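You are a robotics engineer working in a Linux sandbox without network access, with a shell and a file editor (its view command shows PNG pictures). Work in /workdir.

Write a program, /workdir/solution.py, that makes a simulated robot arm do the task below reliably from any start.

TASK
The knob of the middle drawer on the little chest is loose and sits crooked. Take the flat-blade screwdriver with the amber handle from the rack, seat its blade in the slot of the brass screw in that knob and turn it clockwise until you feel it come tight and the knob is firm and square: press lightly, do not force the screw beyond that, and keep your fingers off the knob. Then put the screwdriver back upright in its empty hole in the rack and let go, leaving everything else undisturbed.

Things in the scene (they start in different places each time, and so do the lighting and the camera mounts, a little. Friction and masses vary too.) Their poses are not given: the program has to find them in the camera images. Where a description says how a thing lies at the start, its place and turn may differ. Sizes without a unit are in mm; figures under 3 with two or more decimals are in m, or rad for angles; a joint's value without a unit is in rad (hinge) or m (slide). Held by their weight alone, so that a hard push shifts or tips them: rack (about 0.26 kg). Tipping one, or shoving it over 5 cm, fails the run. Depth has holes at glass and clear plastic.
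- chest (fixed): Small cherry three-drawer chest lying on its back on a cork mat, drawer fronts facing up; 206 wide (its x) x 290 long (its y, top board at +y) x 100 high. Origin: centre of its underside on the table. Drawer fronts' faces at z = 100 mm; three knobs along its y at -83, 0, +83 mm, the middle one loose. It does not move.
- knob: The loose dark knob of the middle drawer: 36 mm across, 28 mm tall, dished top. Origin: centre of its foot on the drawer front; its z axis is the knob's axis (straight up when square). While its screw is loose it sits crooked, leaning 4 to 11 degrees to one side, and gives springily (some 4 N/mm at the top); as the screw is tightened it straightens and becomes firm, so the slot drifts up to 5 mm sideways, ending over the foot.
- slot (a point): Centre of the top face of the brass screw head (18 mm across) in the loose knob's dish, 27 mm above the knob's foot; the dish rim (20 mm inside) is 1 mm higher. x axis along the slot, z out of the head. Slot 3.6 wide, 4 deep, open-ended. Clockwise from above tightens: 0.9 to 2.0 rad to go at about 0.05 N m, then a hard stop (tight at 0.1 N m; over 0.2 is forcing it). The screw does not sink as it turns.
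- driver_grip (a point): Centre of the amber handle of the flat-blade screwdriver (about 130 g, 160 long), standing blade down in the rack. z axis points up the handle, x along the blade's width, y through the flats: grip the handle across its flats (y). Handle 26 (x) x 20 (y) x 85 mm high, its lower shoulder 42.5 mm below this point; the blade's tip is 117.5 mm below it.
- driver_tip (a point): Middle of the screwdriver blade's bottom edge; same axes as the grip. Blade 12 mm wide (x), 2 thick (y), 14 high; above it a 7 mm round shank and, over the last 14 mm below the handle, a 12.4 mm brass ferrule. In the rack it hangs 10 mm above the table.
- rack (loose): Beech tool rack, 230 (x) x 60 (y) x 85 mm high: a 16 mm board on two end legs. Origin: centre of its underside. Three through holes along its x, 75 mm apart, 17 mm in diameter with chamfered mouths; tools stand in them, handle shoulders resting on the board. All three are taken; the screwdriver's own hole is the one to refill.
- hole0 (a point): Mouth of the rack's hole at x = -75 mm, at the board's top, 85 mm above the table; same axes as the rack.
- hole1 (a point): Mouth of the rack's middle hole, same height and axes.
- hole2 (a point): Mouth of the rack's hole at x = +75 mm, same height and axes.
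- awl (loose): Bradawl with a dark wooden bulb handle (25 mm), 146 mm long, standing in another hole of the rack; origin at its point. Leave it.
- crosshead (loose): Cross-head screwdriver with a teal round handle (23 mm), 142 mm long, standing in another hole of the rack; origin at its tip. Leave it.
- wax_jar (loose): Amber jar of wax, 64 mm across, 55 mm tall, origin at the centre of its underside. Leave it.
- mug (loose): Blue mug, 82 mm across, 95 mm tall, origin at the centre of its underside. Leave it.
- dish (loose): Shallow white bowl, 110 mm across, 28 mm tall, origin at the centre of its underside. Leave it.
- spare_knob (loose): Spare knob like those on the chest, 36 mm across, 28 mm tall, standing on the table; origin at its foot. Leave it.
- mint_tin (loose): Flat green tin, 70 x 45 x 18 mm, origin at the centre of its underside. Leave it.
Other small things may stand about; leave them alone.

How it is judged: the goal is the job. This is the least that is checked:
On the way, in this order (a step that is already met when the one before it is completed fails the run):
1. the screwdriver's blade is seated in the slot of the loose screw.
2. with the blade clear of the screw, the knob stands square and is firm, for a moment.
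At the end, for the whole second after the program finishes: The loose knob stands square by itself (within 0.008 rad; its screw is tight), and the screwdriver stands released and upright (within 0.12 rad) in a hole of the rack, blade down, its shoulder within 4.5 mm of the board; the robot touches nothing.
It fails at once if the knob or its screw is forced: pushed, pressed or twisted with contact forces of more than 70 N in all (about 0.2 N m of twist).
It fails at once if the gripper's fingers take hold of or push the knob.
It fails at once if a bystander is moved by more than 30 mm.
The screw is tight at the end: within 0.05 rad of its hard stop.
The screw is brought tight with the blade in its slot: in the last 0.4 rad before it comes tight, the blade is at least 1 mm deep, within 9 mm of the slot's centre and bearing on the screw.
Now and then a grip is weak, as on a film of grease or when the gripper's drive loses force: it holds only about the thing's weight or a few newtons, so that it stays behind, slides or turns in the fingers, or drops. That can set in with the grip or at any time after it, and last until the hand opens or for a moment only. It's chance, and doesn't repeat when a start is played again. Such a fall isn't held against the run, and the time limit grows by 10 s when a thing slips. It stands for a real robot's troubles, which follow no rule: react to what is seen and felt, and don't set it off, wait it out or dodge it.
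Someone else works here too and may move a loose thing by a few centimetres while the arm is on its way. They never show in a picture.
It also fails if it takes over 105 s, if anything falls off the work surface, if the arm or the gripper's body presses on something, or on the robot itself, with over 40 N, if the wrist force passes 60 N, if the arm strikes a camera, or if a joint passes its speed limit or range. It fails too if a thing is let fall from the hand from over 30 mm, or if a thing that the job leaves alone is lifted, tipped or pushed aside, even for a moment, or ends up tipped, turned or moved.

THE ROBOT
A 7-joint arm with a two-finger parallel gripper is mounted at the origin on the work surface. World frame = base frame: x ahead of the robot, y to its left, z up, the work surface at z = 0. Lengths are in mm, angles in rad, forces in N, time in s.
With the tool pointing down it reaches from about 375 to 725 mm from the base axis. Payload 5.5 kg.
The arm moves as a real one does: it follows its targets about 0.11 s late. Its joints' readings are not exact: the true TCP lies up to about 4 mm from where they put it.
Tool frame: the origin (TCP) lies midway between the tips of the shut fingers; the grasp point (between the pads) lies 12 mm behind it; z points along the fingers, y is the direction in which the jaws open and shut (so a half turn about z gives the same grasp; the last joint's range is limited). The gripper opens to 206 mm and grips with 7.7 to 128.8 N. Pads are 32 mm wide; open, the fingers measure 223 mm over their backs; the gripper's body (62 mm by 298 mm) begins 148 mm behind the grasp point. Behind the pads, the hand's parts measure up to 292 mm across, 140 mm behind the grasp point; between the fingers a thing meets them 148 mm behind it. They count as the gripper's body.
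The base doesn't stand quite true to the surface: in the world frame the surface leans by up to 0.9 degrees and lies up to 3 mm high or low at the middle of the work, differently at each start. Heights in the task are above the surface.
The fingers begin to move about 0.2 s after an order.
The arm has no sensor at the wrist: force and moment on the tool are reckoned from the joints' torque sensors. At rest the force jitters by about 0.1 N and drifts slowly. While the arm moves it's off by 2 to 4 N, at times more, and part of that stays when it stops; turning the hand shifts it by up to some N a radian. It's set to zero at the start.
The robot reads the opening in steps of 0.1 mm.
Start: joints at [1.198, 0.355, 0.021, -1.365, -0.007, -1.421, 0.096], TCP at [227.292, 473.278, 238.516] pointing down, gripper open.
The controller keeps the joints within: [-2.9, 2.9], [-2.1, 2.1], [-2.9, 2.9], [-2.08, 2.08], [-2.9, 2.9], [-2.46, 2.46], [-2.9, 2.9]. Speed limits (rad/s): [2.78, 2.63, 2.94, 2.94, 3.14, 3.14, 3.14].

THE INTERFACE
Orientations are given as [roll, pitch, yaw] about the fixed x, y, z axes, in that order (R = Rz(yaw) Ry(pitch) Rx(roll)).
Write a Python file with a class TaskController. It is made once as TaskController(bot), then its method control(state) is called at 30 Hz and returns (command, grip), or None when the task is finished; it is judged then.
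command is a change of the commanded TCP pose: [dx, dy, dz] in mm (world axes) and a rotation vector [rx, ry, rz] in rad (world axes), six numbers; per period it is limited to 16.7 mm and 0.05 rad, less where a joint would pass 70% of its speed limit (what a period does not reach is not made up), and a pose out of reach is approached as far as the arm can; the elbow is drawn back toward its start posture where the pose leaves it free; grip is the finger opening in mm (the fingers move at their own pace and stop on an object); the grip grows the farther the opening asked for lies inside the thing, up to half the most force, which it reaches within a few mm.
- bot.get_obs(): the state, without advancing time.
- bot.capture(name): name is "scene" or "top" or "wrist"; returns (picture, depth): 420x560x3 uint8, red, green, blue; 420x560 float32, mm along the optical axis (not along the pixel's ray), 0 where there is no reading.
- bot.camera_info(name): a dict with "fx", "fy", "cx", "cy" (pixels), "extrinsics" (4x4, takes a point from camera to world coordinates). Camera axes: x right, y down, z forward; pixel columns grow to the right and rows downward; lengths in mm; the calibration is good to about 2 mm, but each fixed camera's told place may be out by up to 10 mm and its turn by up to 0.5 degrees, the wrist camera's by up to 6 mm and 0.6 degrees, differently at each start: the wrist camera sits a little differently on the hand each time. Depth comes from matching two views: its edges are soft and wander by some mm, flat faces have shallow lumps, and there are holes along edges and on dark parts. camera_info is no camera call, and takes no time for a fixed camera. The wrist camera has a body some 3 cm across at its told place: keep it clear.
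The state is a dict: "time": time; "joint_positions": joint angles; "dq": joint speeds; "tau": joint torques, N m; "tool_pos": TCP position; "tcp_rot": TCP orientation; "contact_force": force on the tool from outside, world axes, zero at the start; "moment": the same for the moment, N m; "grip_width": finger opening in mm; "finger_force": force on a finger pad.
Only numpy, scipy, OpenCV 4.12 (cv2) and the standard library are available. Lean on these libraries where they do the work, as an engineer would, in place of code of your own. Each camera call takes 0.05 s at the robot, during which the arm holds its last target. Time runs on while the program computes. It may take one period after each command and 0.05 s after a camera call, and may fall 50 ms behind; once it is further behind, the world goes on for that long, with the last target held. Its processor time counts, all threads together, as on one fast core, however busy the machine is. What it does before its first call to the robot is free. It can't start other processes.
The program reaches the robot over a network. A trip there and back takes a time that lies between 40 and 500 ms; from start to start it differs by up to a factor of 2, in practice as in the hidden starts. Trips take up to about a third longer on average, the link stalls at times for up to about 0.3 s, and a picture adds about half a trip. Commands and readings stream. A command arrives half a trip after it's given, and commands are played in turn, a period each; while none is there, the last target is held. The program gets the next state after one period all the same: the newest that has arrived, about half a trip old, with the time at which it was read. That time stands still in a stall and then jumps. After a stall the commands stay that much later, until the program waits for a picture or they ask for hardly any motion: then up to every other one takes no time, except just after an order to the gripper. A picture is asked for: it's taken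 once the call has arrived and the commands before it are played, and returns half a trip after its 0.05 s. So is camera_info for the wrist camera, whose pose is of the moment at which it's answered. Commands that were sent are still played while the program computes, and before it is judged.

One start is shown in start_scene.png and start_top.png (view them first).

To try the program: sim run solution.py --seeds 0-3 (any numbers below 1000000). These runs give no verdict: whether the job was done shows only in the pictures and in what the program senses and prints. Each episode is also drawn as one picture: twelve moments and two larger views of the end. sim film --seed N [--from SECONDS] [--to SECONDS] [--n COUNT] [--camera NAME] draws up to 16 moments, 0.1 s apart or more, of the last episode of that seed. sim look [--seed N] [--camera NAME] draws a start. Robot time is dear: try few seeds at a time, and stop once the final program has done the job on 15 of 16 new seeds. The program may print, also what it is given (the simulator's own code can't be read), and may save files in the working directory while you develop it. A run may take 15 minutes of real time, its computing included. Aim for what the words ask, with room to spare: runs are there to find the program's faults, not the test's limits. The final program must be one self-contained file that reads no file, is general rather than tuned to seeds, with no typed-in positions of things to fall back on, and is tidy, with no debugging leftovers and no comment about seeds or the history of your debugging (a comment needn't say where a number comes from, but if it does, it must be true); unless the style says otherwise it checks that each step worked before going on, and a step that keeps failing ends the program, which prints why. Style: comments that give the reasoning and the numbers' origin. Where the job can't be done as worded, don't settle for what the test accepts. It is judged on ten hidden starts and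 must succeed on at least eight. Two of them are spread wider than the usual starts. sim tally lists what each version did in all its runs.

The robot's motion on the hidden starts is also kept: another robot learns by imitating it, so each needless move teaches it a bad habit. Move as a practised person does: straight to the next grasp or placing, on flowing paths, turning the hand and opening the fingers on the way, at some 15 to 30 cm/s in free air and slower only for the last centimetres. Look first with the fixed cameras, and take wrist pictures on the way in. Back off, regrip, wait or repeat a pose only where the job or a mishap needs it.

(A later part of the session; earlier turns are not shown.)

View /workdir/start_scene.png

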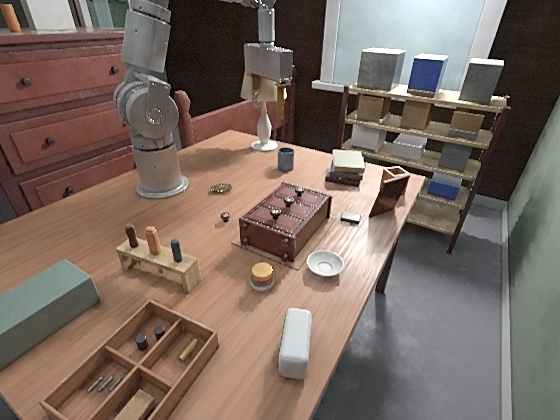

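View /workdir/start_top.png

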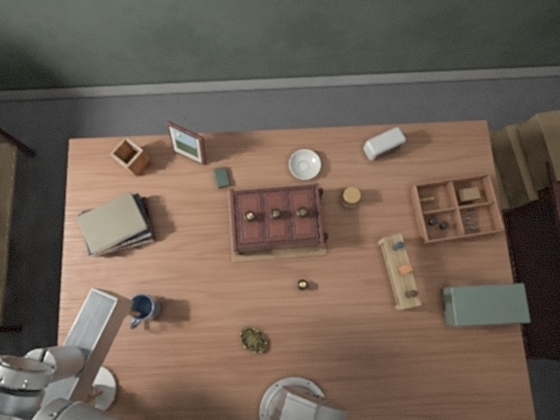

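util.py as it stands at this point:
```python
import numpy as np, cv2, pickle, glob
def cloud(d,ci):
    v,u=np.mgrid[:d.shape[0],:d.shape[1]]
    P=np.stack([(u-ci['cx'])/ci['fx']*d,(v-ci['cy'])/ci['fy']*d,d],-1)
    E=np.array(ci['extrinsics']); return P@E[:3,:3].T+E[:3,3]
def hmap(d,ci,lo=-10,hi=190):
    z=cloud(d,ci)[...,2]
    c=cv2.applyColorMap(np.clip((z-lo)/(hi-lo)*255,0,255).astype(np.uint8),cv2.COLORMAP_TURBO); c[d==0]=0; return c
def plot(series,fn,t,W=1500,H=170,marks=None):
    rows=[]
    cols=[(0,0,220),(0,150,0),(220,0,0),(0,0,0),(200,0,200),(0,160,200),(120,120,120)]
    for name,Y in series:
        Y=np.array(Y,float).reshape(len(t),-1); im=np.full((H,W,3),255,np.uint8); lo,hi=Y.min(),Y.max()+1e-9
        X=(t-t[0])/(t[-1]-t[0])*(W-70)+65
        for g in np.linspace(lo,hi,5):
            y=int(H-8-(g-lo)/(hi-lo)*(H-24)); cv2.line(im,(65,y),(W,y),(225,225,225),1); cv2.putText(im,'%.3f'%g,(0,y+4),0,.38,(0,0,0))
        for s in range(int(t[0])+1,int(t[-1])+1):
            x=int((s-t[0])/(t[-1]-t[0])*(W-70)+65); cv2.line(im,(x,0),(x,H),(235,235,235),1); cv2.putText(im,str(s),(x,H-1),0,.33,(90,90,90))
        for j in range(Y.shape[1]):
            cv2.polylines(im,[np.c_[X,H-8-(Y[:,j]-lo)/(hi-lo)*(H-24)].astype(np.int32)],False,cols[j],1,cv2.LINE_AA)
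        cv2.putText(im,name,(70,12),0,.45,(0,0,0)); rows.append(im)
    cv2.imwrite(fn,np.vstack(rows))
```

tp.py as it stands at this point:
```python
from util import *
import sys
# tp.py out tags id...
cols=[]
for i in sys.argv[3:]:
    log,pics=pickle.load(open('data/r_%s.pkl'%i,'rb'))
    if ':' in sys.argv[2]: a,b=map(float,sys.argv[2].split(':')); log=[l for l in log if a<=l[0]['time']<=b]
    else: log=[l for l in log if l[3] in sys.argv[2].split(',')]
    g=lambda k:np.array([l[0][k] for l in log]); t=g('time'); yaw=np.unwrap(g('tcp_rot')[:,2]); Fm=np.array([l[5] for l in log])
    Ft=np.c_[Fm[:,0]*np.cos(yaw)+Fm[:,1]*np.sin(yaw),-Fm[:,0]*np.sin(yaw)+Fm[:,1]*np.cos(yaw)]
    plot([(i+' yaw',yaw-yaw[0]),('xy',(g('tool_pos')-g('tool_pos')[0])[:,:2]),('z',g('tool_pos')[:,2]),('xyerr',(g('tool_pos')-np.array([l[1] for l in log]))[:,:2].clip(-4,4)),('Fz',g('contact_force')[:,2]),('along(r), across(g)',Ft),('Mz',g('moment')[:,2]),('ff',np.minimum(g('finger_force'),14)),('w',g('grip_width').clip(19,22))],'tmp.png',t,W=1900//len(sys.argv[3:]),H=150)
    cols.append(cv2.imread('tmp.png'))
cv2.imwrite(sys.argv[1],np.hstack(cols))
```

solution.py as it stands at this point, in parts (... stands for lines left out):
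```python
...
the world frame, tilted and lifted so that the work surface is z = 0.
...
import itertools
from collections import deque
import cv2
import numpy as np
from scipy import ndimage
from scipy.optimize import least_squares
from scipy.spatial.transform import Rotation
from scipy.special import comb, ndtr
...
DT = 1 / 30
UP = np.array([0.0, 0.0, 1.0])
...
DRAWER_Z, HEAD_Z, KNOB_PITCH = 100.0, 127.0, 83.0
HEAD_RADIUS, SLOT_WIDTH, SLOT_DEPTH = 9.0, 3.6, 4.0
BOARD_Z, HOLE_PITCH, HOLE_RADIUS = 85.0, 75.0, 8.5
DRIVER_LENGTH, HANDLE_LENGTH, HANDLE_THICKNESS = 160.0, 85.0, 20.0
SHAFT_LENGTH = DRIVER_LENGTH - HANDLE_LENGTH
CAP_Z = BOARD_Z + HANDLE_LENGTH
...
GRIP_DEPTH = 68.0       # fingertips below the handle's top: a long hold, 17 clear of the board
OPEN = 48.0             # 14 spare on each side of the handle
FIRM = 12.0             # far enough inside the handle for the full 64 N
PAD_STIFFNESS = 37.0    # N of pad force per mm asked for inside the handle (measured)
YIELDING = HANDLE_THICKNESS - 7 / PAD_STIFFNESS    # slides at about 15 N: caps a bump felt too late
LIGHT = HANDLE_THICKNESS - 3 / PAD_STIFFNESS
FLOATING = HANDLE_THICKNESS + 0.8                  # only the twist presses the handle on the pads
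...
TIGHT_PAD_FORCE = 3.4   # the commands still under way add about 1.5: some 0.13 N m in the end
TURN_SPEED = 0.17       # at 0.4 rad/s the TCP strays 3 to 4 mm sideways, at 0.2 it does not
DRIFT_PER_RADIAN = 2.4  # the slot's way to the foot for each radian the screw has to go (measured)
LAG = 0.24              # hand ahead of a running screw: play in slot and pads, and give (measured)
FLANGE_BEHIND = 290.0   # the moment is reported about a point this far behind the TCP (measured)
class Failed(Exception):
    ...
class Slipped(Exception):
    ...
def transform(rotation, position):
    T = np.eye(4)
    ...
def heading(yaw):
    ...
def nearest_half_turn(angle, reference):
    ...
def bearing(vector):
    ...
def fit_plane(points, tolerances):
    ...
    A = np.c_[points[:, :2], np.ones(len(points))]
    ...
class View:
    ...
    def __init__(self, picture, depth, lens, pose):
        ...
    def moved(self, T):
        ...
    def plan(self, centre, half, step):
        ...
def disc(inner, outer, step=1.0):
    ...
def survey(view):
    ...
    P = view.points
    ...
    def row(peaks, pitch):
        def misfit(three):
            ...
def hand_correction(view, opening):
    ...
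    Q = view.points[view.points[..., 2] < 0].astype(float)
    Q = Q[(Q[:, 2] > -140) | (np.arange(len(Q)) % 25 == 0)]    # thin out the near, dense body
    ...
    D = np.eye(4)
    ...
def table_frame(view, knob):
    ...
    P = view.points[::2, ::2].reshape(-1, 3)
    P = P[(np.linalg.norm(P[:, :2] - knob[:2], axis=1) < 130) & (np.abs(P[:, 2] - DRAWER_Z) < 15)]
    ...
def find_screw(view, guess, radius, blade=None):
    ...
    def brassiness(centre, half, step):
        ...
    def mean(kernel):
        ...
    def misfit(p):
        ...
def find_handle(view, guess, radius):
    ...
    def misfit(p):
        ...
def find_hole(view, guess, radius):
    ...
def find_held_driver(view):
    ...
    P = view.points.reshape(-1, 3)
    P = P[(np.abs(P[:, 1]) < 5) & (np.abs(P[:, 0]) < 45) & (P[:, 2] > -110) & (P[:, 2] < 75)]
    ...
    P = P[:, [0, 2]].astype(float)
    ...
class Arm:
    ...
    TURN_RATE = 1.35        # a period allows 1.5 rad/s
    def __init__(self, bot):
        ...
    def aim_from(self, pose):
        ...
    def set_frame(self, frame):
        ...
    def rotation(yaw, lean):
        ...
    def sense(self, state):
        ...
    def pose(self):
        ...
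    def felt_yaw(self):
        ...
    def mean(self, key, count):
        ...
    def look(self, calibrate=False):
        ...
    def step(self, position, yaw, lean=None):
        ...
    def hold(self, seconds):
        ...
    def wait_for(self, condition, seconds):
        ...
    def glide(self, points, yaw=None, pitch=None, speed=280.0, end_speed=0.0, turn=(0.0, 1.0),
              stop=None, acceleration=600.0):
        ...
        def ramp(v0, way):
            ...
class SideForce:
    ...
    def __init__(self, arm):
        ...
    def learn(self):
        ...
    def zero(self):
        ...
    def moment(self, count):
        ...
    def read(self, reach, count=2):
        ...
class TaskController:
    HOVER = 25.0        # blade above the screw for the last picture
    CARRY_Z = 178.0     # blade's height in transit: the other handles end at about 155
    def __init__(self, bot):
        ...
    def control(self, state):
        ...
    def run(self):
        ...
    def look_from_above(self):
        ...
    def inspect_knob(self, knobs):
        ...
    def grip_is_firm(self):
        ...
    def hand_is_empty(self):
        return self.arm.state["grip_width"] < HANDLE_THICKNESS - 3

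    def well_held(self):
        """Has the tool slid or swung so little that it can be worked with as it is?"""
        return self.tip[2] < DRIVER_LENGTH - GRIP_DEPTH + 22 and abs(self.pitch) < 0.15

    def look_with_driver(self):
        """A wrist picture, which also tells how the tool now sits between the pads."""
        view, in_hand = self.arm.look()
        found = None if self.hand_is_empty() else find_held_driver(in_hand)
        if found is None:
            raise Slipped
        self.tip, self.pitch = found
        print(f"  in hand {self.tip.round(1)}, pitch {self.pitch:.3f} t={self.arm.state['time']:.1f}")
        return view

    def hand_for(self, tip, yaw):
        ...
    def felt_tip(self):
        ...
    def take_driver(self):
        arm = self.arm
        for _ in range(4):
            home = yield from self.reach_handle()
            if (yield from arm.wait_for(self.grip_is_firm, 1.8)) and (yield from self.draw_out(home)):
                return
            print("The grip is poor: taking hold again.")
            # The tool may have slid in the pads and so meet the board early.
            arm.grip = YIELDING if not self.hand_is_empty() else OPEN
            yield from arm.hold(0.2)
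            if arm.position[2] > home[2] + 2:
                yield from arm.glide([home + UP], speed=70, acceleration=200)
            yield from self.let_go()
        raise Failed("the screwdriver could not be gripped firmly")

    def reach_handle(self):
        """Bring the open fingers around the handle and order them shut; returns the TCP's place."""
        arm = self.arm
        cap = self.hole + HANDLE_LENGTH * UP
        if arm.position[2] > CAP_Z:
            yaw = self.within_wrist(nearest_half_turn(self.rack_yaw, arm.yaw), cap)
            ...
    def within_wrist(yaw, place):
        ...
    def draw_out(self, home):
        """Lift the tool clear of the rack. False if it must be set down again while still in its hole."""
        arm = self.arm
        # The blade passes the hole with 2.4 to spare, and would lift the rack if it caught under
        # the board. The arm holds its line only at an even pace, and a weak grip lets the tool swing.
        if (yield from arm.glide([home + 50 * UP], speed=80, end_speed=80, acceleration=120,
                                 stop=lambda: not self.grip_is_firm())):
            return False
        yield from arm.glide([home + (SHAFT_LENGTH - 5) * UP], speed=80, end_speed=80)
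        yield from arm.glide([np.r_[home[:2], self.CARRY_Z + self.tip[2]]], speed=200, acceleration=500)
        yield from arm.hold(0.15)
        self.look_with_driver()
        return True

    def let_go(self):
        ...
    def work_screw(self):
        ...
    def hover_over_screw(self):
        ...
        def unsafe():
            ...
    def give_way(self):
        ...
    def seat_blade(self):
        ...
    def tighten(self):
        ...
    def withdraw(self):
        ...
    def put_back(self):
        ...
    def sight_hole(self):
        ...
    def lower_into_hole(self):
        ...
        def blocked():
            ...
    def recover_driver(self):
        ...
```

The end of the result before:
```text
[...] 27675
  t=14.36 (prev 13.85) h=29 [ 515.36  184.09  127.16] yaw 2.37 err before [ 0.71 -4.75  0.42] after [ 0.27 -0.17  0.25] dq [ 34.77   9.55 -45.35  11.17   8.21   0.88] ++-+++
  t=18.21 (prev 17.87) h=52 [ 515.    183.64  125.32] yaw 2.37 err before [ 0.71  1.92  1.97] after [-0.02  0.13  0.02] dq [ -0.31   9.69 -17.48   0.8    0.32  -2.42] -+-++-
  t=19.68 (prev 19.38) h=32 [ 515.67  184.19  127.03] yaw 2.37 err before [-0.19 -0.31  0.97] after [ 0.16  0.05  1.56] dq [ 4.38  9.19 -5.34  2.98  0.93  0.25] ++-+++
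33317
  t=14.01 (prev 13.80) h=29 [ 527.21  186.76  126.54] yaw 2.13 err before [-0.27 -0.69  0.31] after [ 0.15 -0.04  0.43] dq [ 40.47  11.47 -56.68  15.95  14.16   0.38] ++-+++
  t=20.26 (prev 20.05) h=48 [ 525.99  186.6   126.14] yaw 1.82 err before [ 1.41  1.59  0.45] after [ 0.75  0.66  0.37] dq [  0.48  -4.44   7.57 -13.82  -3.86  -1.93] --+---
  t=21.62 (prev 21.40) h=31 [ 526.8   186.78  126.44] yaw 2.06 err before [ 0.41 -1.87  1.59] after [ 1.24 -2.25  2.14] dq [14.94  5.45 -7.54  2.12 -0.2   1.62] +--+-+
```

```bash
cd /workdir; cat > t16.py <<'E'
from solution import *
import pickle,sys,glob
rows=[]
for i in sys.argv[1:]:
    log,pics=pickle.load(open('data/r_%s.pkl'%i,'rb')); row=[]
    for n,im,d,k,st,T,X in [p for p in pics if p[0]=='look_with_driver' or p[0]=='reach_handle'][1:7]:
        v=View(im,d,k,X); r=find_held_driver(v); P=v.points.reshape(-1,3); P=P[(np.abs(P[:,1])<5)&(P[:,2]>-75)&(P[:,2]<30)&(P[:,0]>2)&(P[:,0]<18)]
        I=np.full((420,300,3),255,np.uint8)
        for x in range(2,18): I[:,int((x-2)*18)]=225
        for p in P: cv2.circle(I,(int((p[0]-2)*18),int((p[2]+75)*4)),1,(0,0,200) if p[1]>1.7 else (200,0,0) if p[1]<-1.7 else (0,0,0),-1)
        cv2.putText(I,'%s %.0f %.3f'%(i,st['time'],r[1] if r else 9),(5,410),0,.5,(0,0,0)); row.append(I)
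    while len(row)<6: row.append(row[0]*0)
    rows.append(np.hstack(row))
cv2.imwrite('v.png',np.vstack(rows))
E
python3 t16.py 31367 34602 28945; python3 tp.py a.png 6:17 32423; python3 -c "
from util import *
log,p=pickle.load(open('data/r_31367.pkl','rb'))
dq=np.array([l[0]['dq'] for l in log]); j=np.argmax(np.abs(dq).max(1)); print(log[j][0]['time'],log[j][3],dq[j],log[j][0]['joint_positions'])
for l in log[j-25:j+6:2]: print(round(l[0]['time'],2),l[3],round(l[2],3),l[0]['tcp_rot'].round(3),l[0]['joint_positions'].round(2))"
```

View /workdir/v.png

View /workdir/a.png

```text
29.0667 sight_hole [-0.27228345  0.03100944  2.08890322  0.24795439 -1.75219884 -0.20541732
  0.04978721] [-0.18619702  0.96272592  0.45029261 -0.15258722 -0.45790468 -2.0551828
  2.32828927]
28.23 sight_hole -2.44 [-3.14  -0.01  -2.443] [ 0.04  0.45 -0.03 -1.16  0.   -1.54  2.46]
28.3 sight_hole -2.44 [-3.14  -0.013 -2.444] [ 0.01  0.48 -0.01 -1.1  -0.   -1.56  2.45]
28.37 sight_hole -2.44 [-3.141 -0.017 -2.444] [-0.02  0.52  0.   -1.04 -0.01 -1.59  2.43]
28.43 sight_hole -2.44 [-3.141 -0.021 -2.444] [-0.04  0.56  0.02 -0.98 -0.03 -1.62  2.42]
28.5 sight_hole -2.44 [-3.141 -0.025 -2.444] [-0.07  0.59  0.04 -0.91 -0.04 -1.65  2.41]
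28.57 sight_hole -2.44 [-3.141 -0.029 -2.444] [-0.09  0.64  0.07 -0.84 -0.06 -1.69  2.4 ]
28.63 sight_hole -2.44 [-3.141 -0.033 -2.444] [-0.12  0.68  0.09 -0.76 -0.08 -1.73  2.39]
28.7 sight_hole -2.44 [-3.14  -0.036 -2.445] [-0.14  0.73  0.12 -0.67 -0.11 -1.77  2.38]
28.77 sight_hole -2.44 [-3.14  -0.038 -2.445] [-0.15  0.77  0.15 -0.58 -0.14 -1.82  2.37]
28.83 sight_hole -2.44 [-3.14  -0.04  -2.445] [-0.16  0.82  0.18 -0.48 -0.17 -1.87  2.36]
28.9 sight_hole -2.44 [-3.14  -0.044 -2.445] [-0.17  0.87  0.22 -0.38 -0.21 -1.93  2.35]
28.97 sight_hole -2.44 [-3.136 -0.051 -2.447] [-0.17  0.92  0.28 -0.26 -0.28 -2.    2.33]
29.03 sight_hole -2.44 [-3.125 -0.047 -2.459] [-0.18  0.96  0.38 -0.17 -0.4  -2.04  2.33]
29.1 sight_hole -2.44 [-3.128 -0.033 -2.461] [-0.2   0.96  0.52 -0.15 -0.51 -2.06  2.33]
29.17 sight_hole -2.44 [ 3.137 -0.025 -2.448] [-0.22  0.95  0.64 -0.19 -0.59 -2.06  2.34]
29.23 sight_hole -2.44 [ 3.126 -0.031 -2.435] [-0.25  0.93  0.72 -0.24 -0.64 -2.06  2.36]
```

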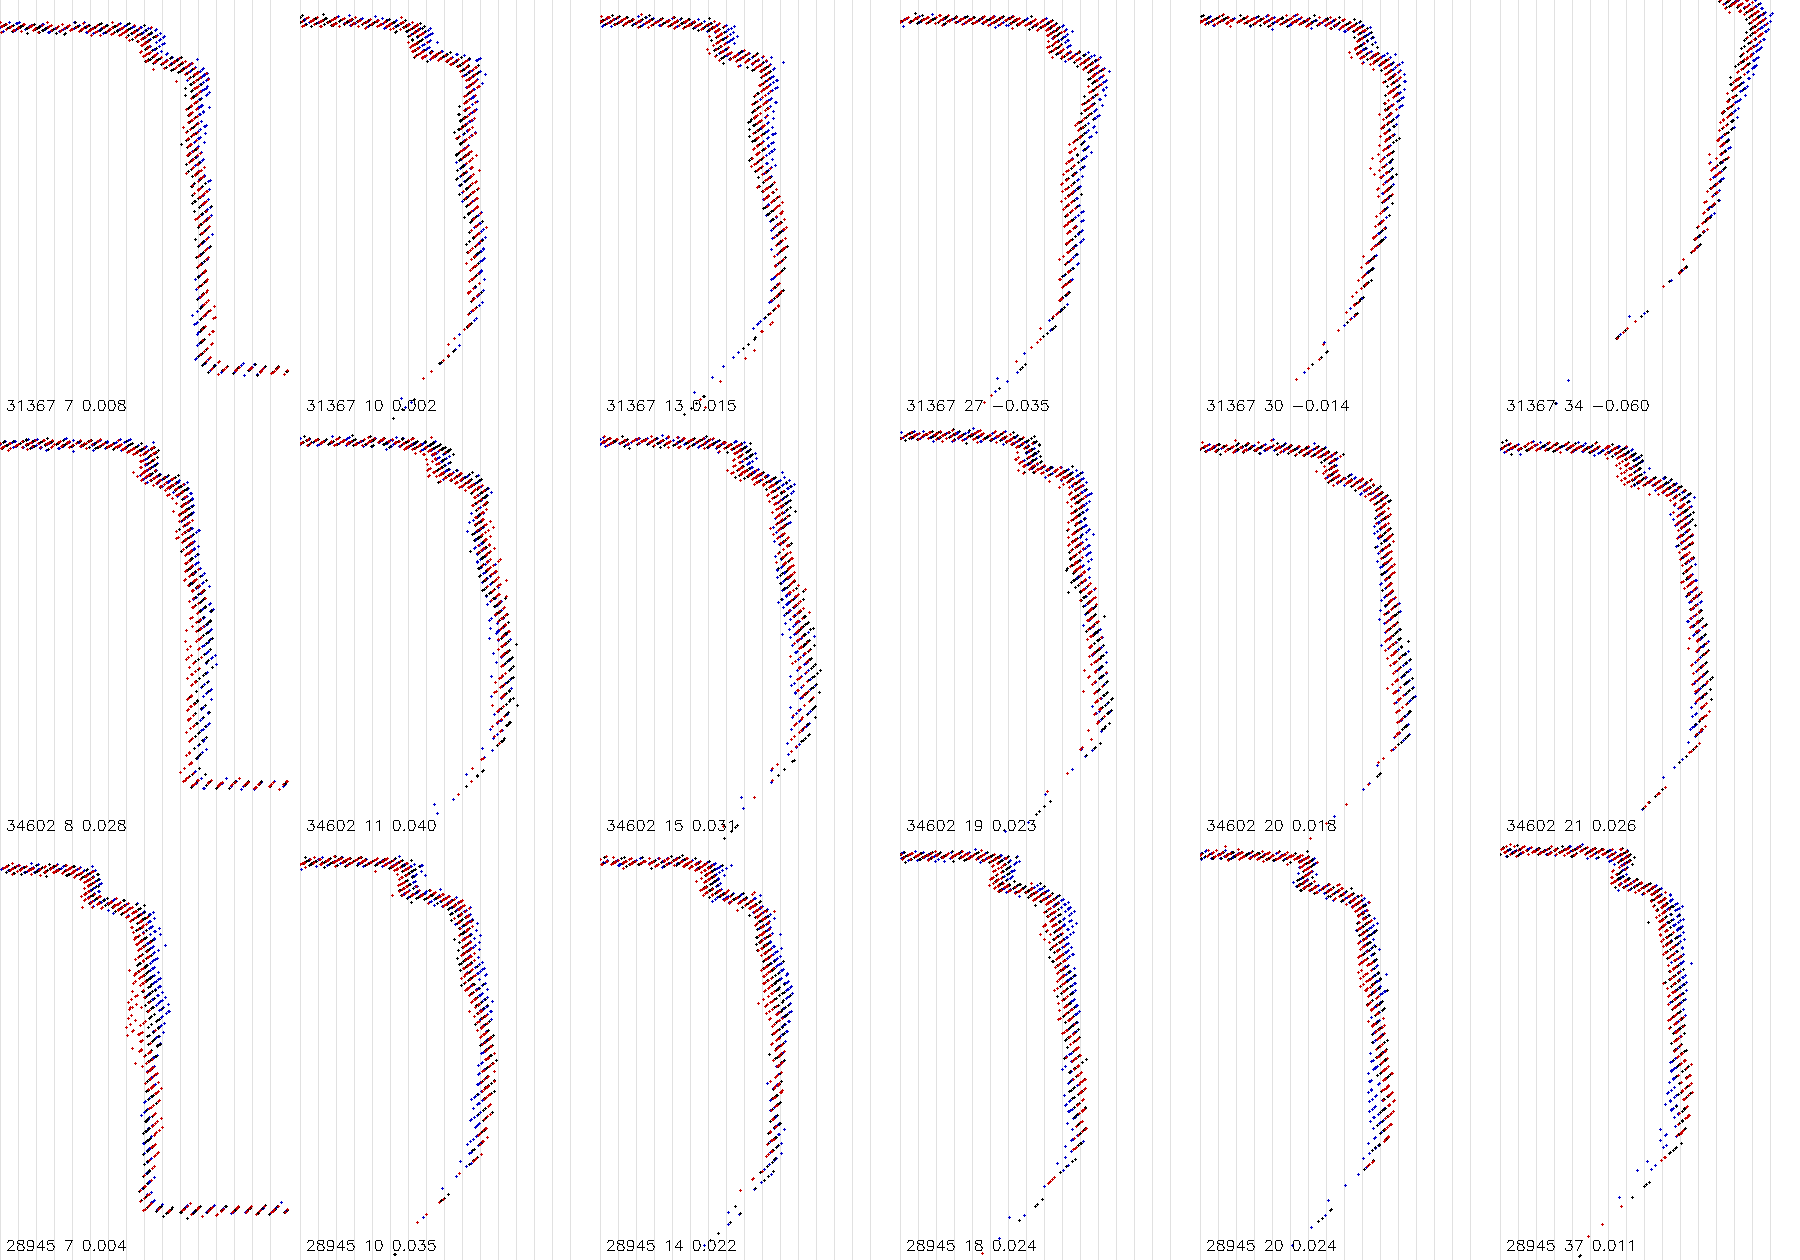

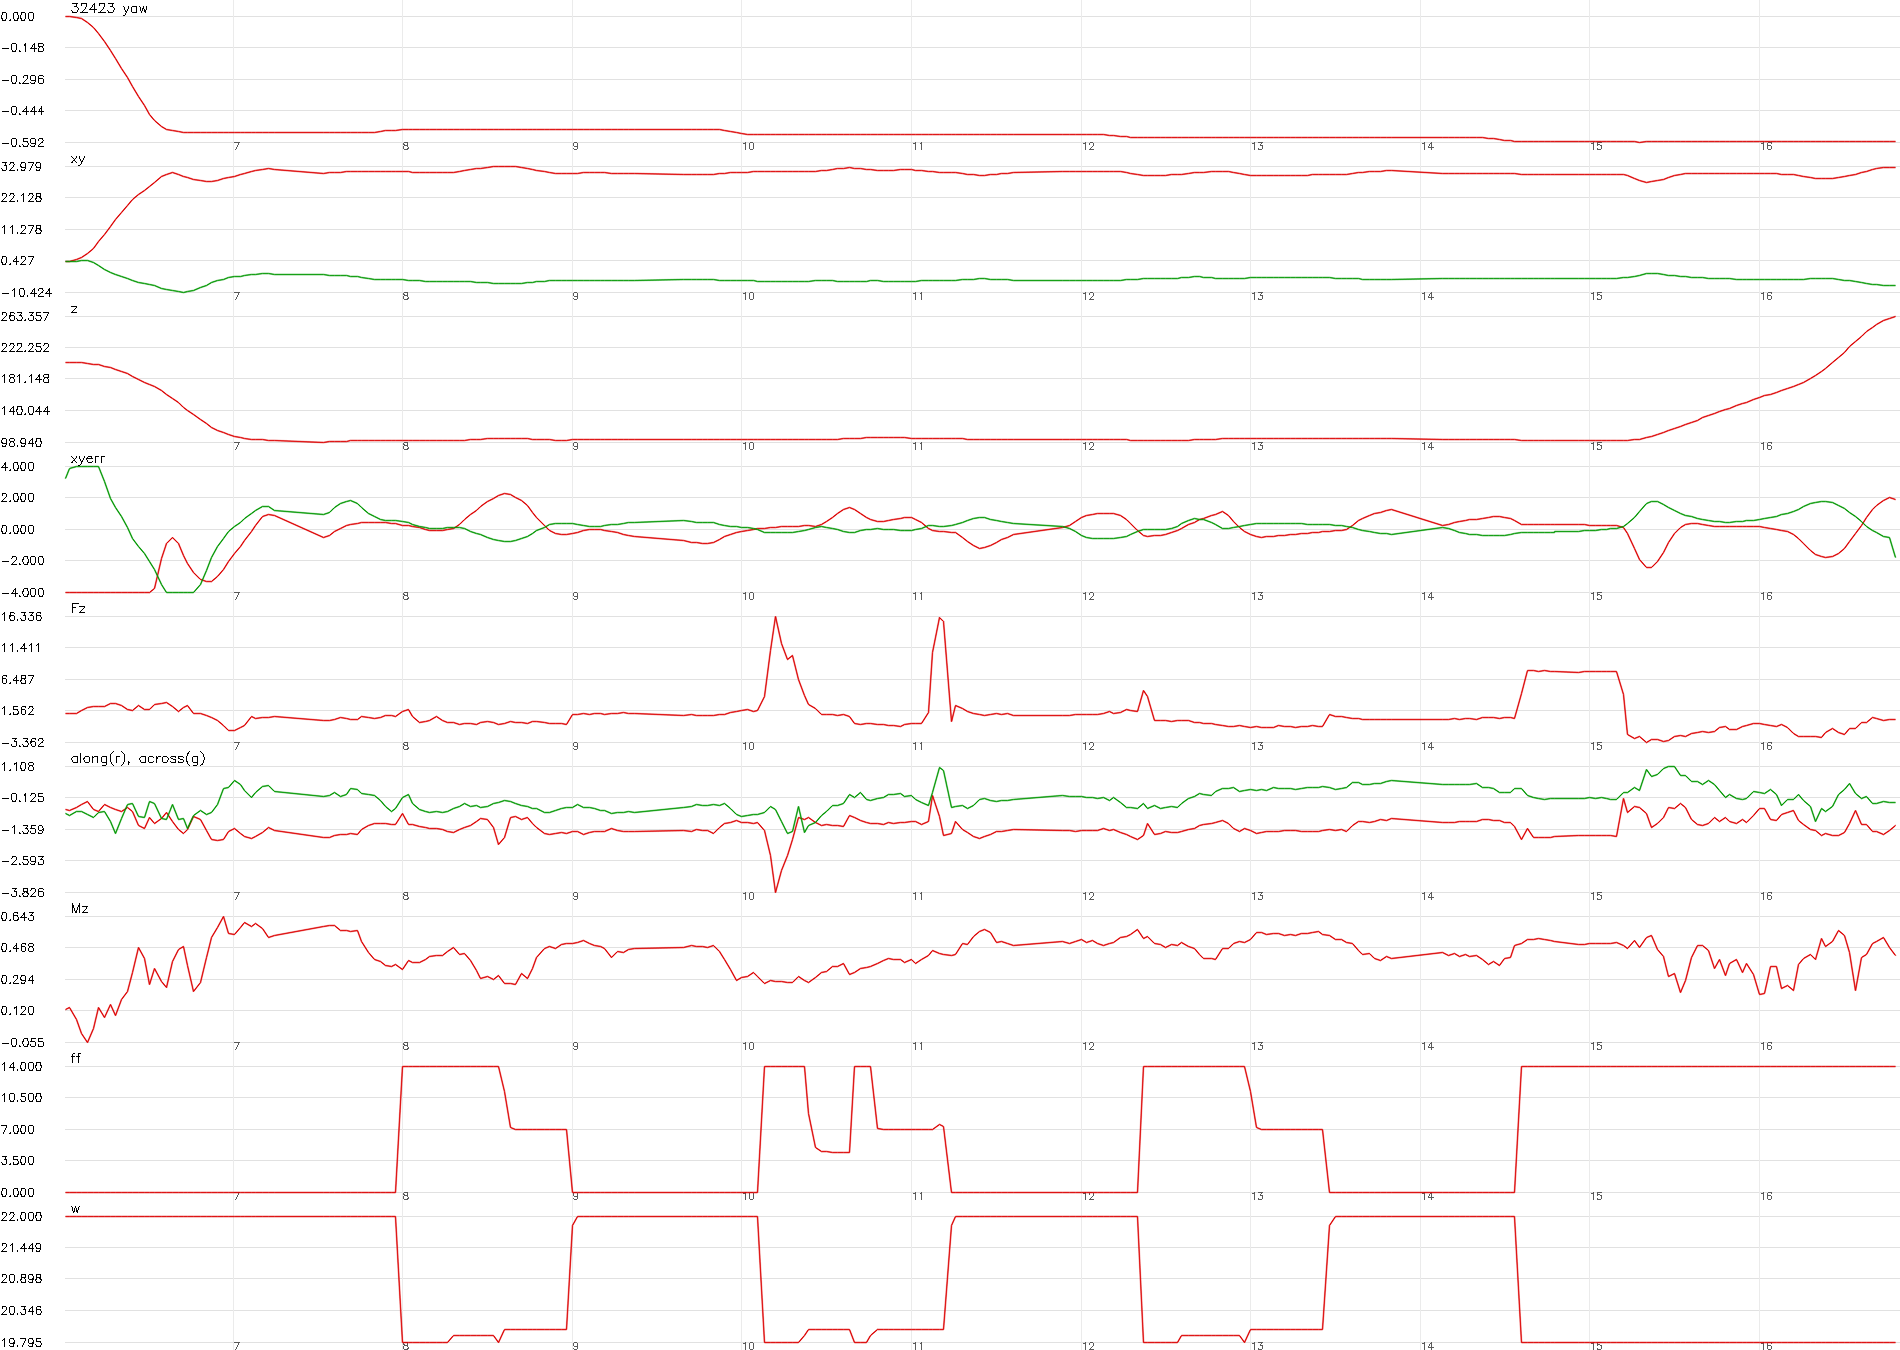

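```bash
cd /workdir; cat > kin.py <<'E'
from solution import *
import pickle,glob
Q=[];P=[];Z=[];RR=[]
for f in glob.glob('data/r_*'):
    log,p=pickle.load(open(f,'rb'))
    for l in log[::25]:
        s=l[0]; Q.append(s['joint_positions']); P.append(s['tool_pos']); R=Rotation.from_euler('xyz',s['tcp_rot']).as_matrix(); RR.append(R)
Q=np.array(Q);P=np.array(P);RR=np.array(RR)
def fk(x,Q):
    n=len(Q); R=np.tile(np.eye(3),(n,1,1)); p=np.tile([0,0,x[0]],(n,1)).astype(float)
    def rot(R,ax,a): return R@Rotation.from_euler(ax,a).as_matrix()
    R=rot(R,'z',Q[:,0]); R=rot(R,'y',Q[:,1]); R=rot(R,'z',Q[:,2]); p+=R@[x[4],0,x[1]]; R=rot(R,'y',-Q[:,3]); p+=R@[x[5],0,x[2]]; R=rot(R,'z',Q[:,4]); R=rot(R,'y',-Q[:,5]); p+=R@[x[6],0,x[3]]; R=rot(R,'z',Q[:,6])
    return p,R
r=least_squares(lambda x:(fk(x,Q)[0]-P).ravel(),[360,420,400,400,0,0,0]); print(r.x,np.abs(r.fun).max())
print((fk(r.x,Q)[1].transpose(0,2,1)@RR)[::200].round(3))
for f in sorted(glob.glob('data/r_*')):
    log,p=pickle.load(open(f,'rb')); q=np.array([l[0]['joint_positions'] for l in log]); j=np.argmax(q[:,3]); t=log[j][0]['tool_pos']
    n,im,d,k,st,_,_=p[0]; kn,h,ry=survey(View(im,d,k,k['extrinsics']))
    print(f,'q4 %.2f'%q[j,3],'r %.0f z %.0f'%(np.hypot(*t[:2]),t[2]),log[j][3],'| knob r %.0f handle r %.0f'%(np.hypot(*kn[1,:2]),np.hypot(*h[:2])),'q7',q[:,6].min().round(2),q[:,6].max().round(2))
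E
python3 kin.py
```

```text
[ 1.69318515e+02  5.04911268e+02  3.38298905e+02  3.69496836e+02
 -4.02981242e+01  4.68960192e-01 -4.30578328e+01] 68.16935357746206
[[[-1. -0. -0.]
  [ 0. -1.  0.]
  [ 0.  0.  1.]]

 [[-1.  0. -0.]
  [-0. -1.  0.]
  [-0.  0.  1.]]

 [[-1. -0.  0.]
  [ 0. -1.  0.]
  [ 0.  0.  1.]]

 [[-1. -0. -0.]
  [-0. -1. -0.]
  [-0. -0.  1.]]]
data/r_27675.pkl q4 -0.96 r 616 z 265 hover_over_screw | knob r 544 handle r 618 q7 -1.94 0.55
data/r_28945.pkl q4 -1.02 r 603 z 251 withdraw | knob r 598 handle r 412 q7 -2.05 0.61
data/r_29624.pkl q4 -1.37 r 525 z 238 inspect_knob | knob r 476 handle r 477 q7 -1.98 0.51
data/r_29646.pkl q4 -1.05 r 603 z 258 seat_blade | knob r 555 handle r 600 q7 -2.64 0.1
data/r_29904.pkl q4 -1.01 r 603 z 265 hover_over_screw | knob r 572 handle r 595 q7 -1.39 0.81
data/r_30235.pkl q4 -1.31 r 531 z 252 withdraw_and_check | knob r 549 handle r 474 q7 -1.44 0.76
data/r_30384.pkl q4 -1.13 r 573 z 261 hover_over_screw | knob r 546 handle r 564 q7 -2.19 0.6
data/r_30491.pkl q4 -1.05 r 600 z 272 withdraw | knob r 586 handle r 572 q7 -1.85 0.4
data/r_30654.pkl q4 -0.98 r 616 z 258 withdraw | knob r 616 handle r 546 q7 -1.46 0.7
data/r_31007.pkl q4 -0.79 r 654 z 263 seat_blade | knob r 464 handle r 631 q7 -2.58 0.1
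data/r_31367.pkl q4 -0.15 r 720 z 264 sight_hole | knob r 456 handle r 708 q7 -0.33 2.63
data/r_32159.pkl q4 -0.85 r 645 z 259 withdraw | knob r 658 handle r 637 q7 -1.93 0.46
data/r_32423.pkl q4 -1.04 r 571 z 267 lower_into_hole | knob r 580 handle r 564 q7 -2.13 0.46
data/r_33317.pkl q4 -1.17 r 555 z 261 withdraw | knob r 560 handle r 511 q7 -1.66 0.19
data/r_34089.pkl q4 -1.00 r 599 z 271 hover_over_screw | knob r 618 handle r 598 q7 -2.39 0.31
data/r_34485.pkl q4 -1.31 r 482 z 277 lower_into_hole | knob r 450 handle r 486 q7 -1.29 0.53
data/r_34602.pkl q4 -0.53 r 675 z 268 hover_over_screw | knob r 672 handle r 671 q7 -1.63 0.65
```

```bash
cd /workdir; cat >> kin.py <<'E'
def frames(Q):
    R=np.tile(np.eye(3),(len(Q),1,1)); out=[R]
    for j,(ax,sg) in enumerate(zip('zyzyzyz',(1,1,1,-1,1,-1,1))):
        R=R@Rotation.from_euler(ax,sg*Q[:,j]).as_matrix(); out.append(R)
    return out
A=np.concatenate(frames(Q),2).reshape(-1,24); x=np.linalg.lstsq(A,P.ravel(),rcond=1e-7)[0]; print(x.reshape(8,3).round(1),np.abs(A@x-P.ravel()).max())
E
python3 kin.py | tail -9; python3 - <<'E'
import pickle,numpy as np
log,p=pickle.load(open('/workdir/data/r_31367.pkl','rb'))
for l in log[::12]:
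    s=l[0]
    if np.hypot(*s['tool_pos'][:2])>670: print(round(s['time'],1),l[3],np.hypot(*s['tool_pos'][:2]).round(),s['tool_pos'][2].round(),s['joint_positions'].round(2),(s['tool_pos']-l[1]).round(1))
E
```

```text
data/r_34602.pkl q4 -0.53 r 675 z 268 hover_over_screw | knob r 672 handle r 671 q7 -1.63 0.65
[[ -0.   -0.  166.5]
 [  0.   49.9 166.5]
 [ -0.   49.9 229.1]
 [ -0.  -41.3 229.1]
 [ -0.  -41.3 182.7]
 [  0.  -31.9 182.7]
 [ -0.  -31.9 234.6]
 [  0.   -0.  234.6]] 1.2647660696529783e-12
4.9 reach_handle 691.0 204.0 [-0.16  0.78 -0.02 -0.76  0.01 -1.6  -0.15] [ 2.5 -1.8  0.6]
5.5 reach_handle 688.0 203.0 [-0.17  0.78  0.01 -0.76 -0.01 -1.61 -0.14] [-7.3  3.4  4.5]
5.9 reach_handle 708.0 190.0 [-0.2   0.82  0.08 -0.71 -0.06 -1.62 -0.23] [-5.4  3.2 42.4]
6.3 reach_handle 714.0 126.0 [-0.21  0.84  0.1  -0.83 -0.08 -1.47 -0.33] [ 0.1  2.4 22.7]
6.7 reach_handle 715.0 104.0 [-0.21  0.85  0.1  -0.88 -0.08 -1.42 -0.33] [0.6 0.1 1.7]
7.3 take_driver 715.0 101.0 [-0.22  0.85  0.11 -0.88 -0.09 -1.41 -0.31] [-1.3  0.7 -0.5]
7.7 draw_out 717.0 101.0 [-0.22  0.85  0.12 -0.88 -0.1  -1.41 -0.3 ] [ 0.9  0.3 -6.8]
8.1 draw_out 716.0 116.0 [-0.23  0.84  0.14 -0.86 -0.11 -1.45 -0.3 ] [  0.1   0.3 -17.3]
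8.5 draw_out 717.0 147.0 [-0.23  0.83  0.16 -0.8  -0.12 -1.52 -0.29] [  0.5   0.2 -17.3]
8.9 draw_out 716.0 178.0 [-0.24  0.82  0.19 -0.72 -0.14 -1.61 -0.29] [ -0.7   0.2 -38.8]
9.3 draw_out 718.0 253.0 [-0.24  0.84  0.28 -0.47 -0.22 -1.84 -0.28] [  0.9  -1.9 -12.9]
9.9 hover_over_screw 716.0 270.0 [-0.24  0.88  0.36 -0.33 -0.3  -1.95 -0.29] [ 2.6 -3.   1.6]
10.3 hover_over_screw 701.0 262.0 [-0.24  0.81  0.31 -0.51 -0.23 -1.86 -0.25] [ 38.9 -30.4  -5.8]
28.8 sight_hole 679.0 266.0 [-0.15  0.77  0.15 -0.58 -0.14 -1.82  2.37] [-29.5  22.   -0.3]
29.2 sight_hole 723.0 258.0 [-0.22  0.95  0.64 -0.19 -0.59 -2.06  2.34] [ 0.7  5.8 -7.9]
29.8 lower_into_hole 718.0 265.0 [-0.29  0.88  0.78 -0.34 -0.67 -2.03  2.4 ] [-3.3  4.9  3. ]
30.2 lower_into_hole 717.0 252.0 [-0.32  0.83  0.68 -0.5  -0.54 -1.92  2.43] [ 1.   9.2 26. ]
30.6 lower_into_hole 712.0 209.0 [-0.36  0.77  0.55 -0.75 -0.39 -1.71  2.44] [-5.5  4.1 15.1]
31.0 lower_into_hole 715.0 190.0 [-0.35  0.77  0.48 -0.79 -0.35 -1.64  2.43] [-3.2  1.7 11.2]
31.4 lower_into_hole 714.0 175.0 [-0.33  0.78  0.44 -0.82 -0.32 -1.61  2.42] [-3.7  4.   8.8]
31.8 put_back 713.0 162.0 [-0.32  0.78  0.4  -0.84 -0.29 -1.57  2.41] [-4.3  3.5 -3.3]
32.2 put_back 713.0 172.0 [-0.31  0.79  0.38 -0.8  -0.28 -1.6   2.4 ] [ -3.9   4.2 -17.9]
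32.6 sight_hole 712.0 203.0 [-0.29  0.79  0.38 -0.7  -0.29 -1.7   2.39] [ -8.4   1.4 -37.8]
33.0 sight_hole 718.0 262.0 [-0.25  0.86  0.48 -0.38 -0.4  -1.94  2.37] [-7.9 -1.5 -4.2]
33.4 lower_into_hole 718.0 262.0 [-0.25  0.9   0.6  -0.3  -0.52 -2.01  2.36] [-6.2  8.  -3.9]
34.0 lower_into_hole 722.0 262.0 [-0.27  0.87  0.61 -0.37 -0.51 -1.97  2.38] [ 1.7 11.3 15.7]
34.4 lower_into_hole 717.0 228.0 [-0.29  0.83  0.51 -0.56 -0.41 -1.83  2.4 ] [-2.   6.3 29.8]
34.8 lower_into_hole 716.0 189.0 [-0.29  0.83  0.43 -0.67 -0.37 -1.72  2.41] [-3.4  1.6 14.4]
35.2 lower_into_hole 715.0 170.0 [-0.28  0.84  0.39 -0.72 -0.33 -1.67  2.41] [-3.8  4.   7.6]
35.6 lower_into_hole 715.0 157.0 [-0.27  0.84  0.36 -0.74 -0.31 -1.64  2.41] [-3.9  3.8 11.6]
36.0 lower_into_hole 715.0 134.0 [-0.26  0.85  0.33 -0.79 -0.29 -1.57  2.41] [-4.   4.2 18.6]
36.4 lower_into_hole 715.0 104.0 [-0.26  0.86  0.29 -0.85 -0.27 -1.5   2.41] [-4.4  4.1 10.2]
36.8 let_go 715.0 91.0 [-0.25  0.87  0.27 -0.87 -0.26 -1.47  2.4 ] [-4.1  4.   0.5]
37.2 put_back 713.0 90.0 [-0.24  0.87  0.26 -0.87 -0.25 -1.47  2.4 ] [-5.7  4.4 -3.8]
37.6 put_back 714.0 102.0 [-0.24  0.88  0.26 -0.83 -0.24 -1.51  2.39] [ -6.    2.8 -45.3]
38.0 put_back 716.0 174.0 [-0.24  0.86  0.3  -0.65 -0.27 -1.69  2.38] [ -3.3   3.3 -21.9]
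```

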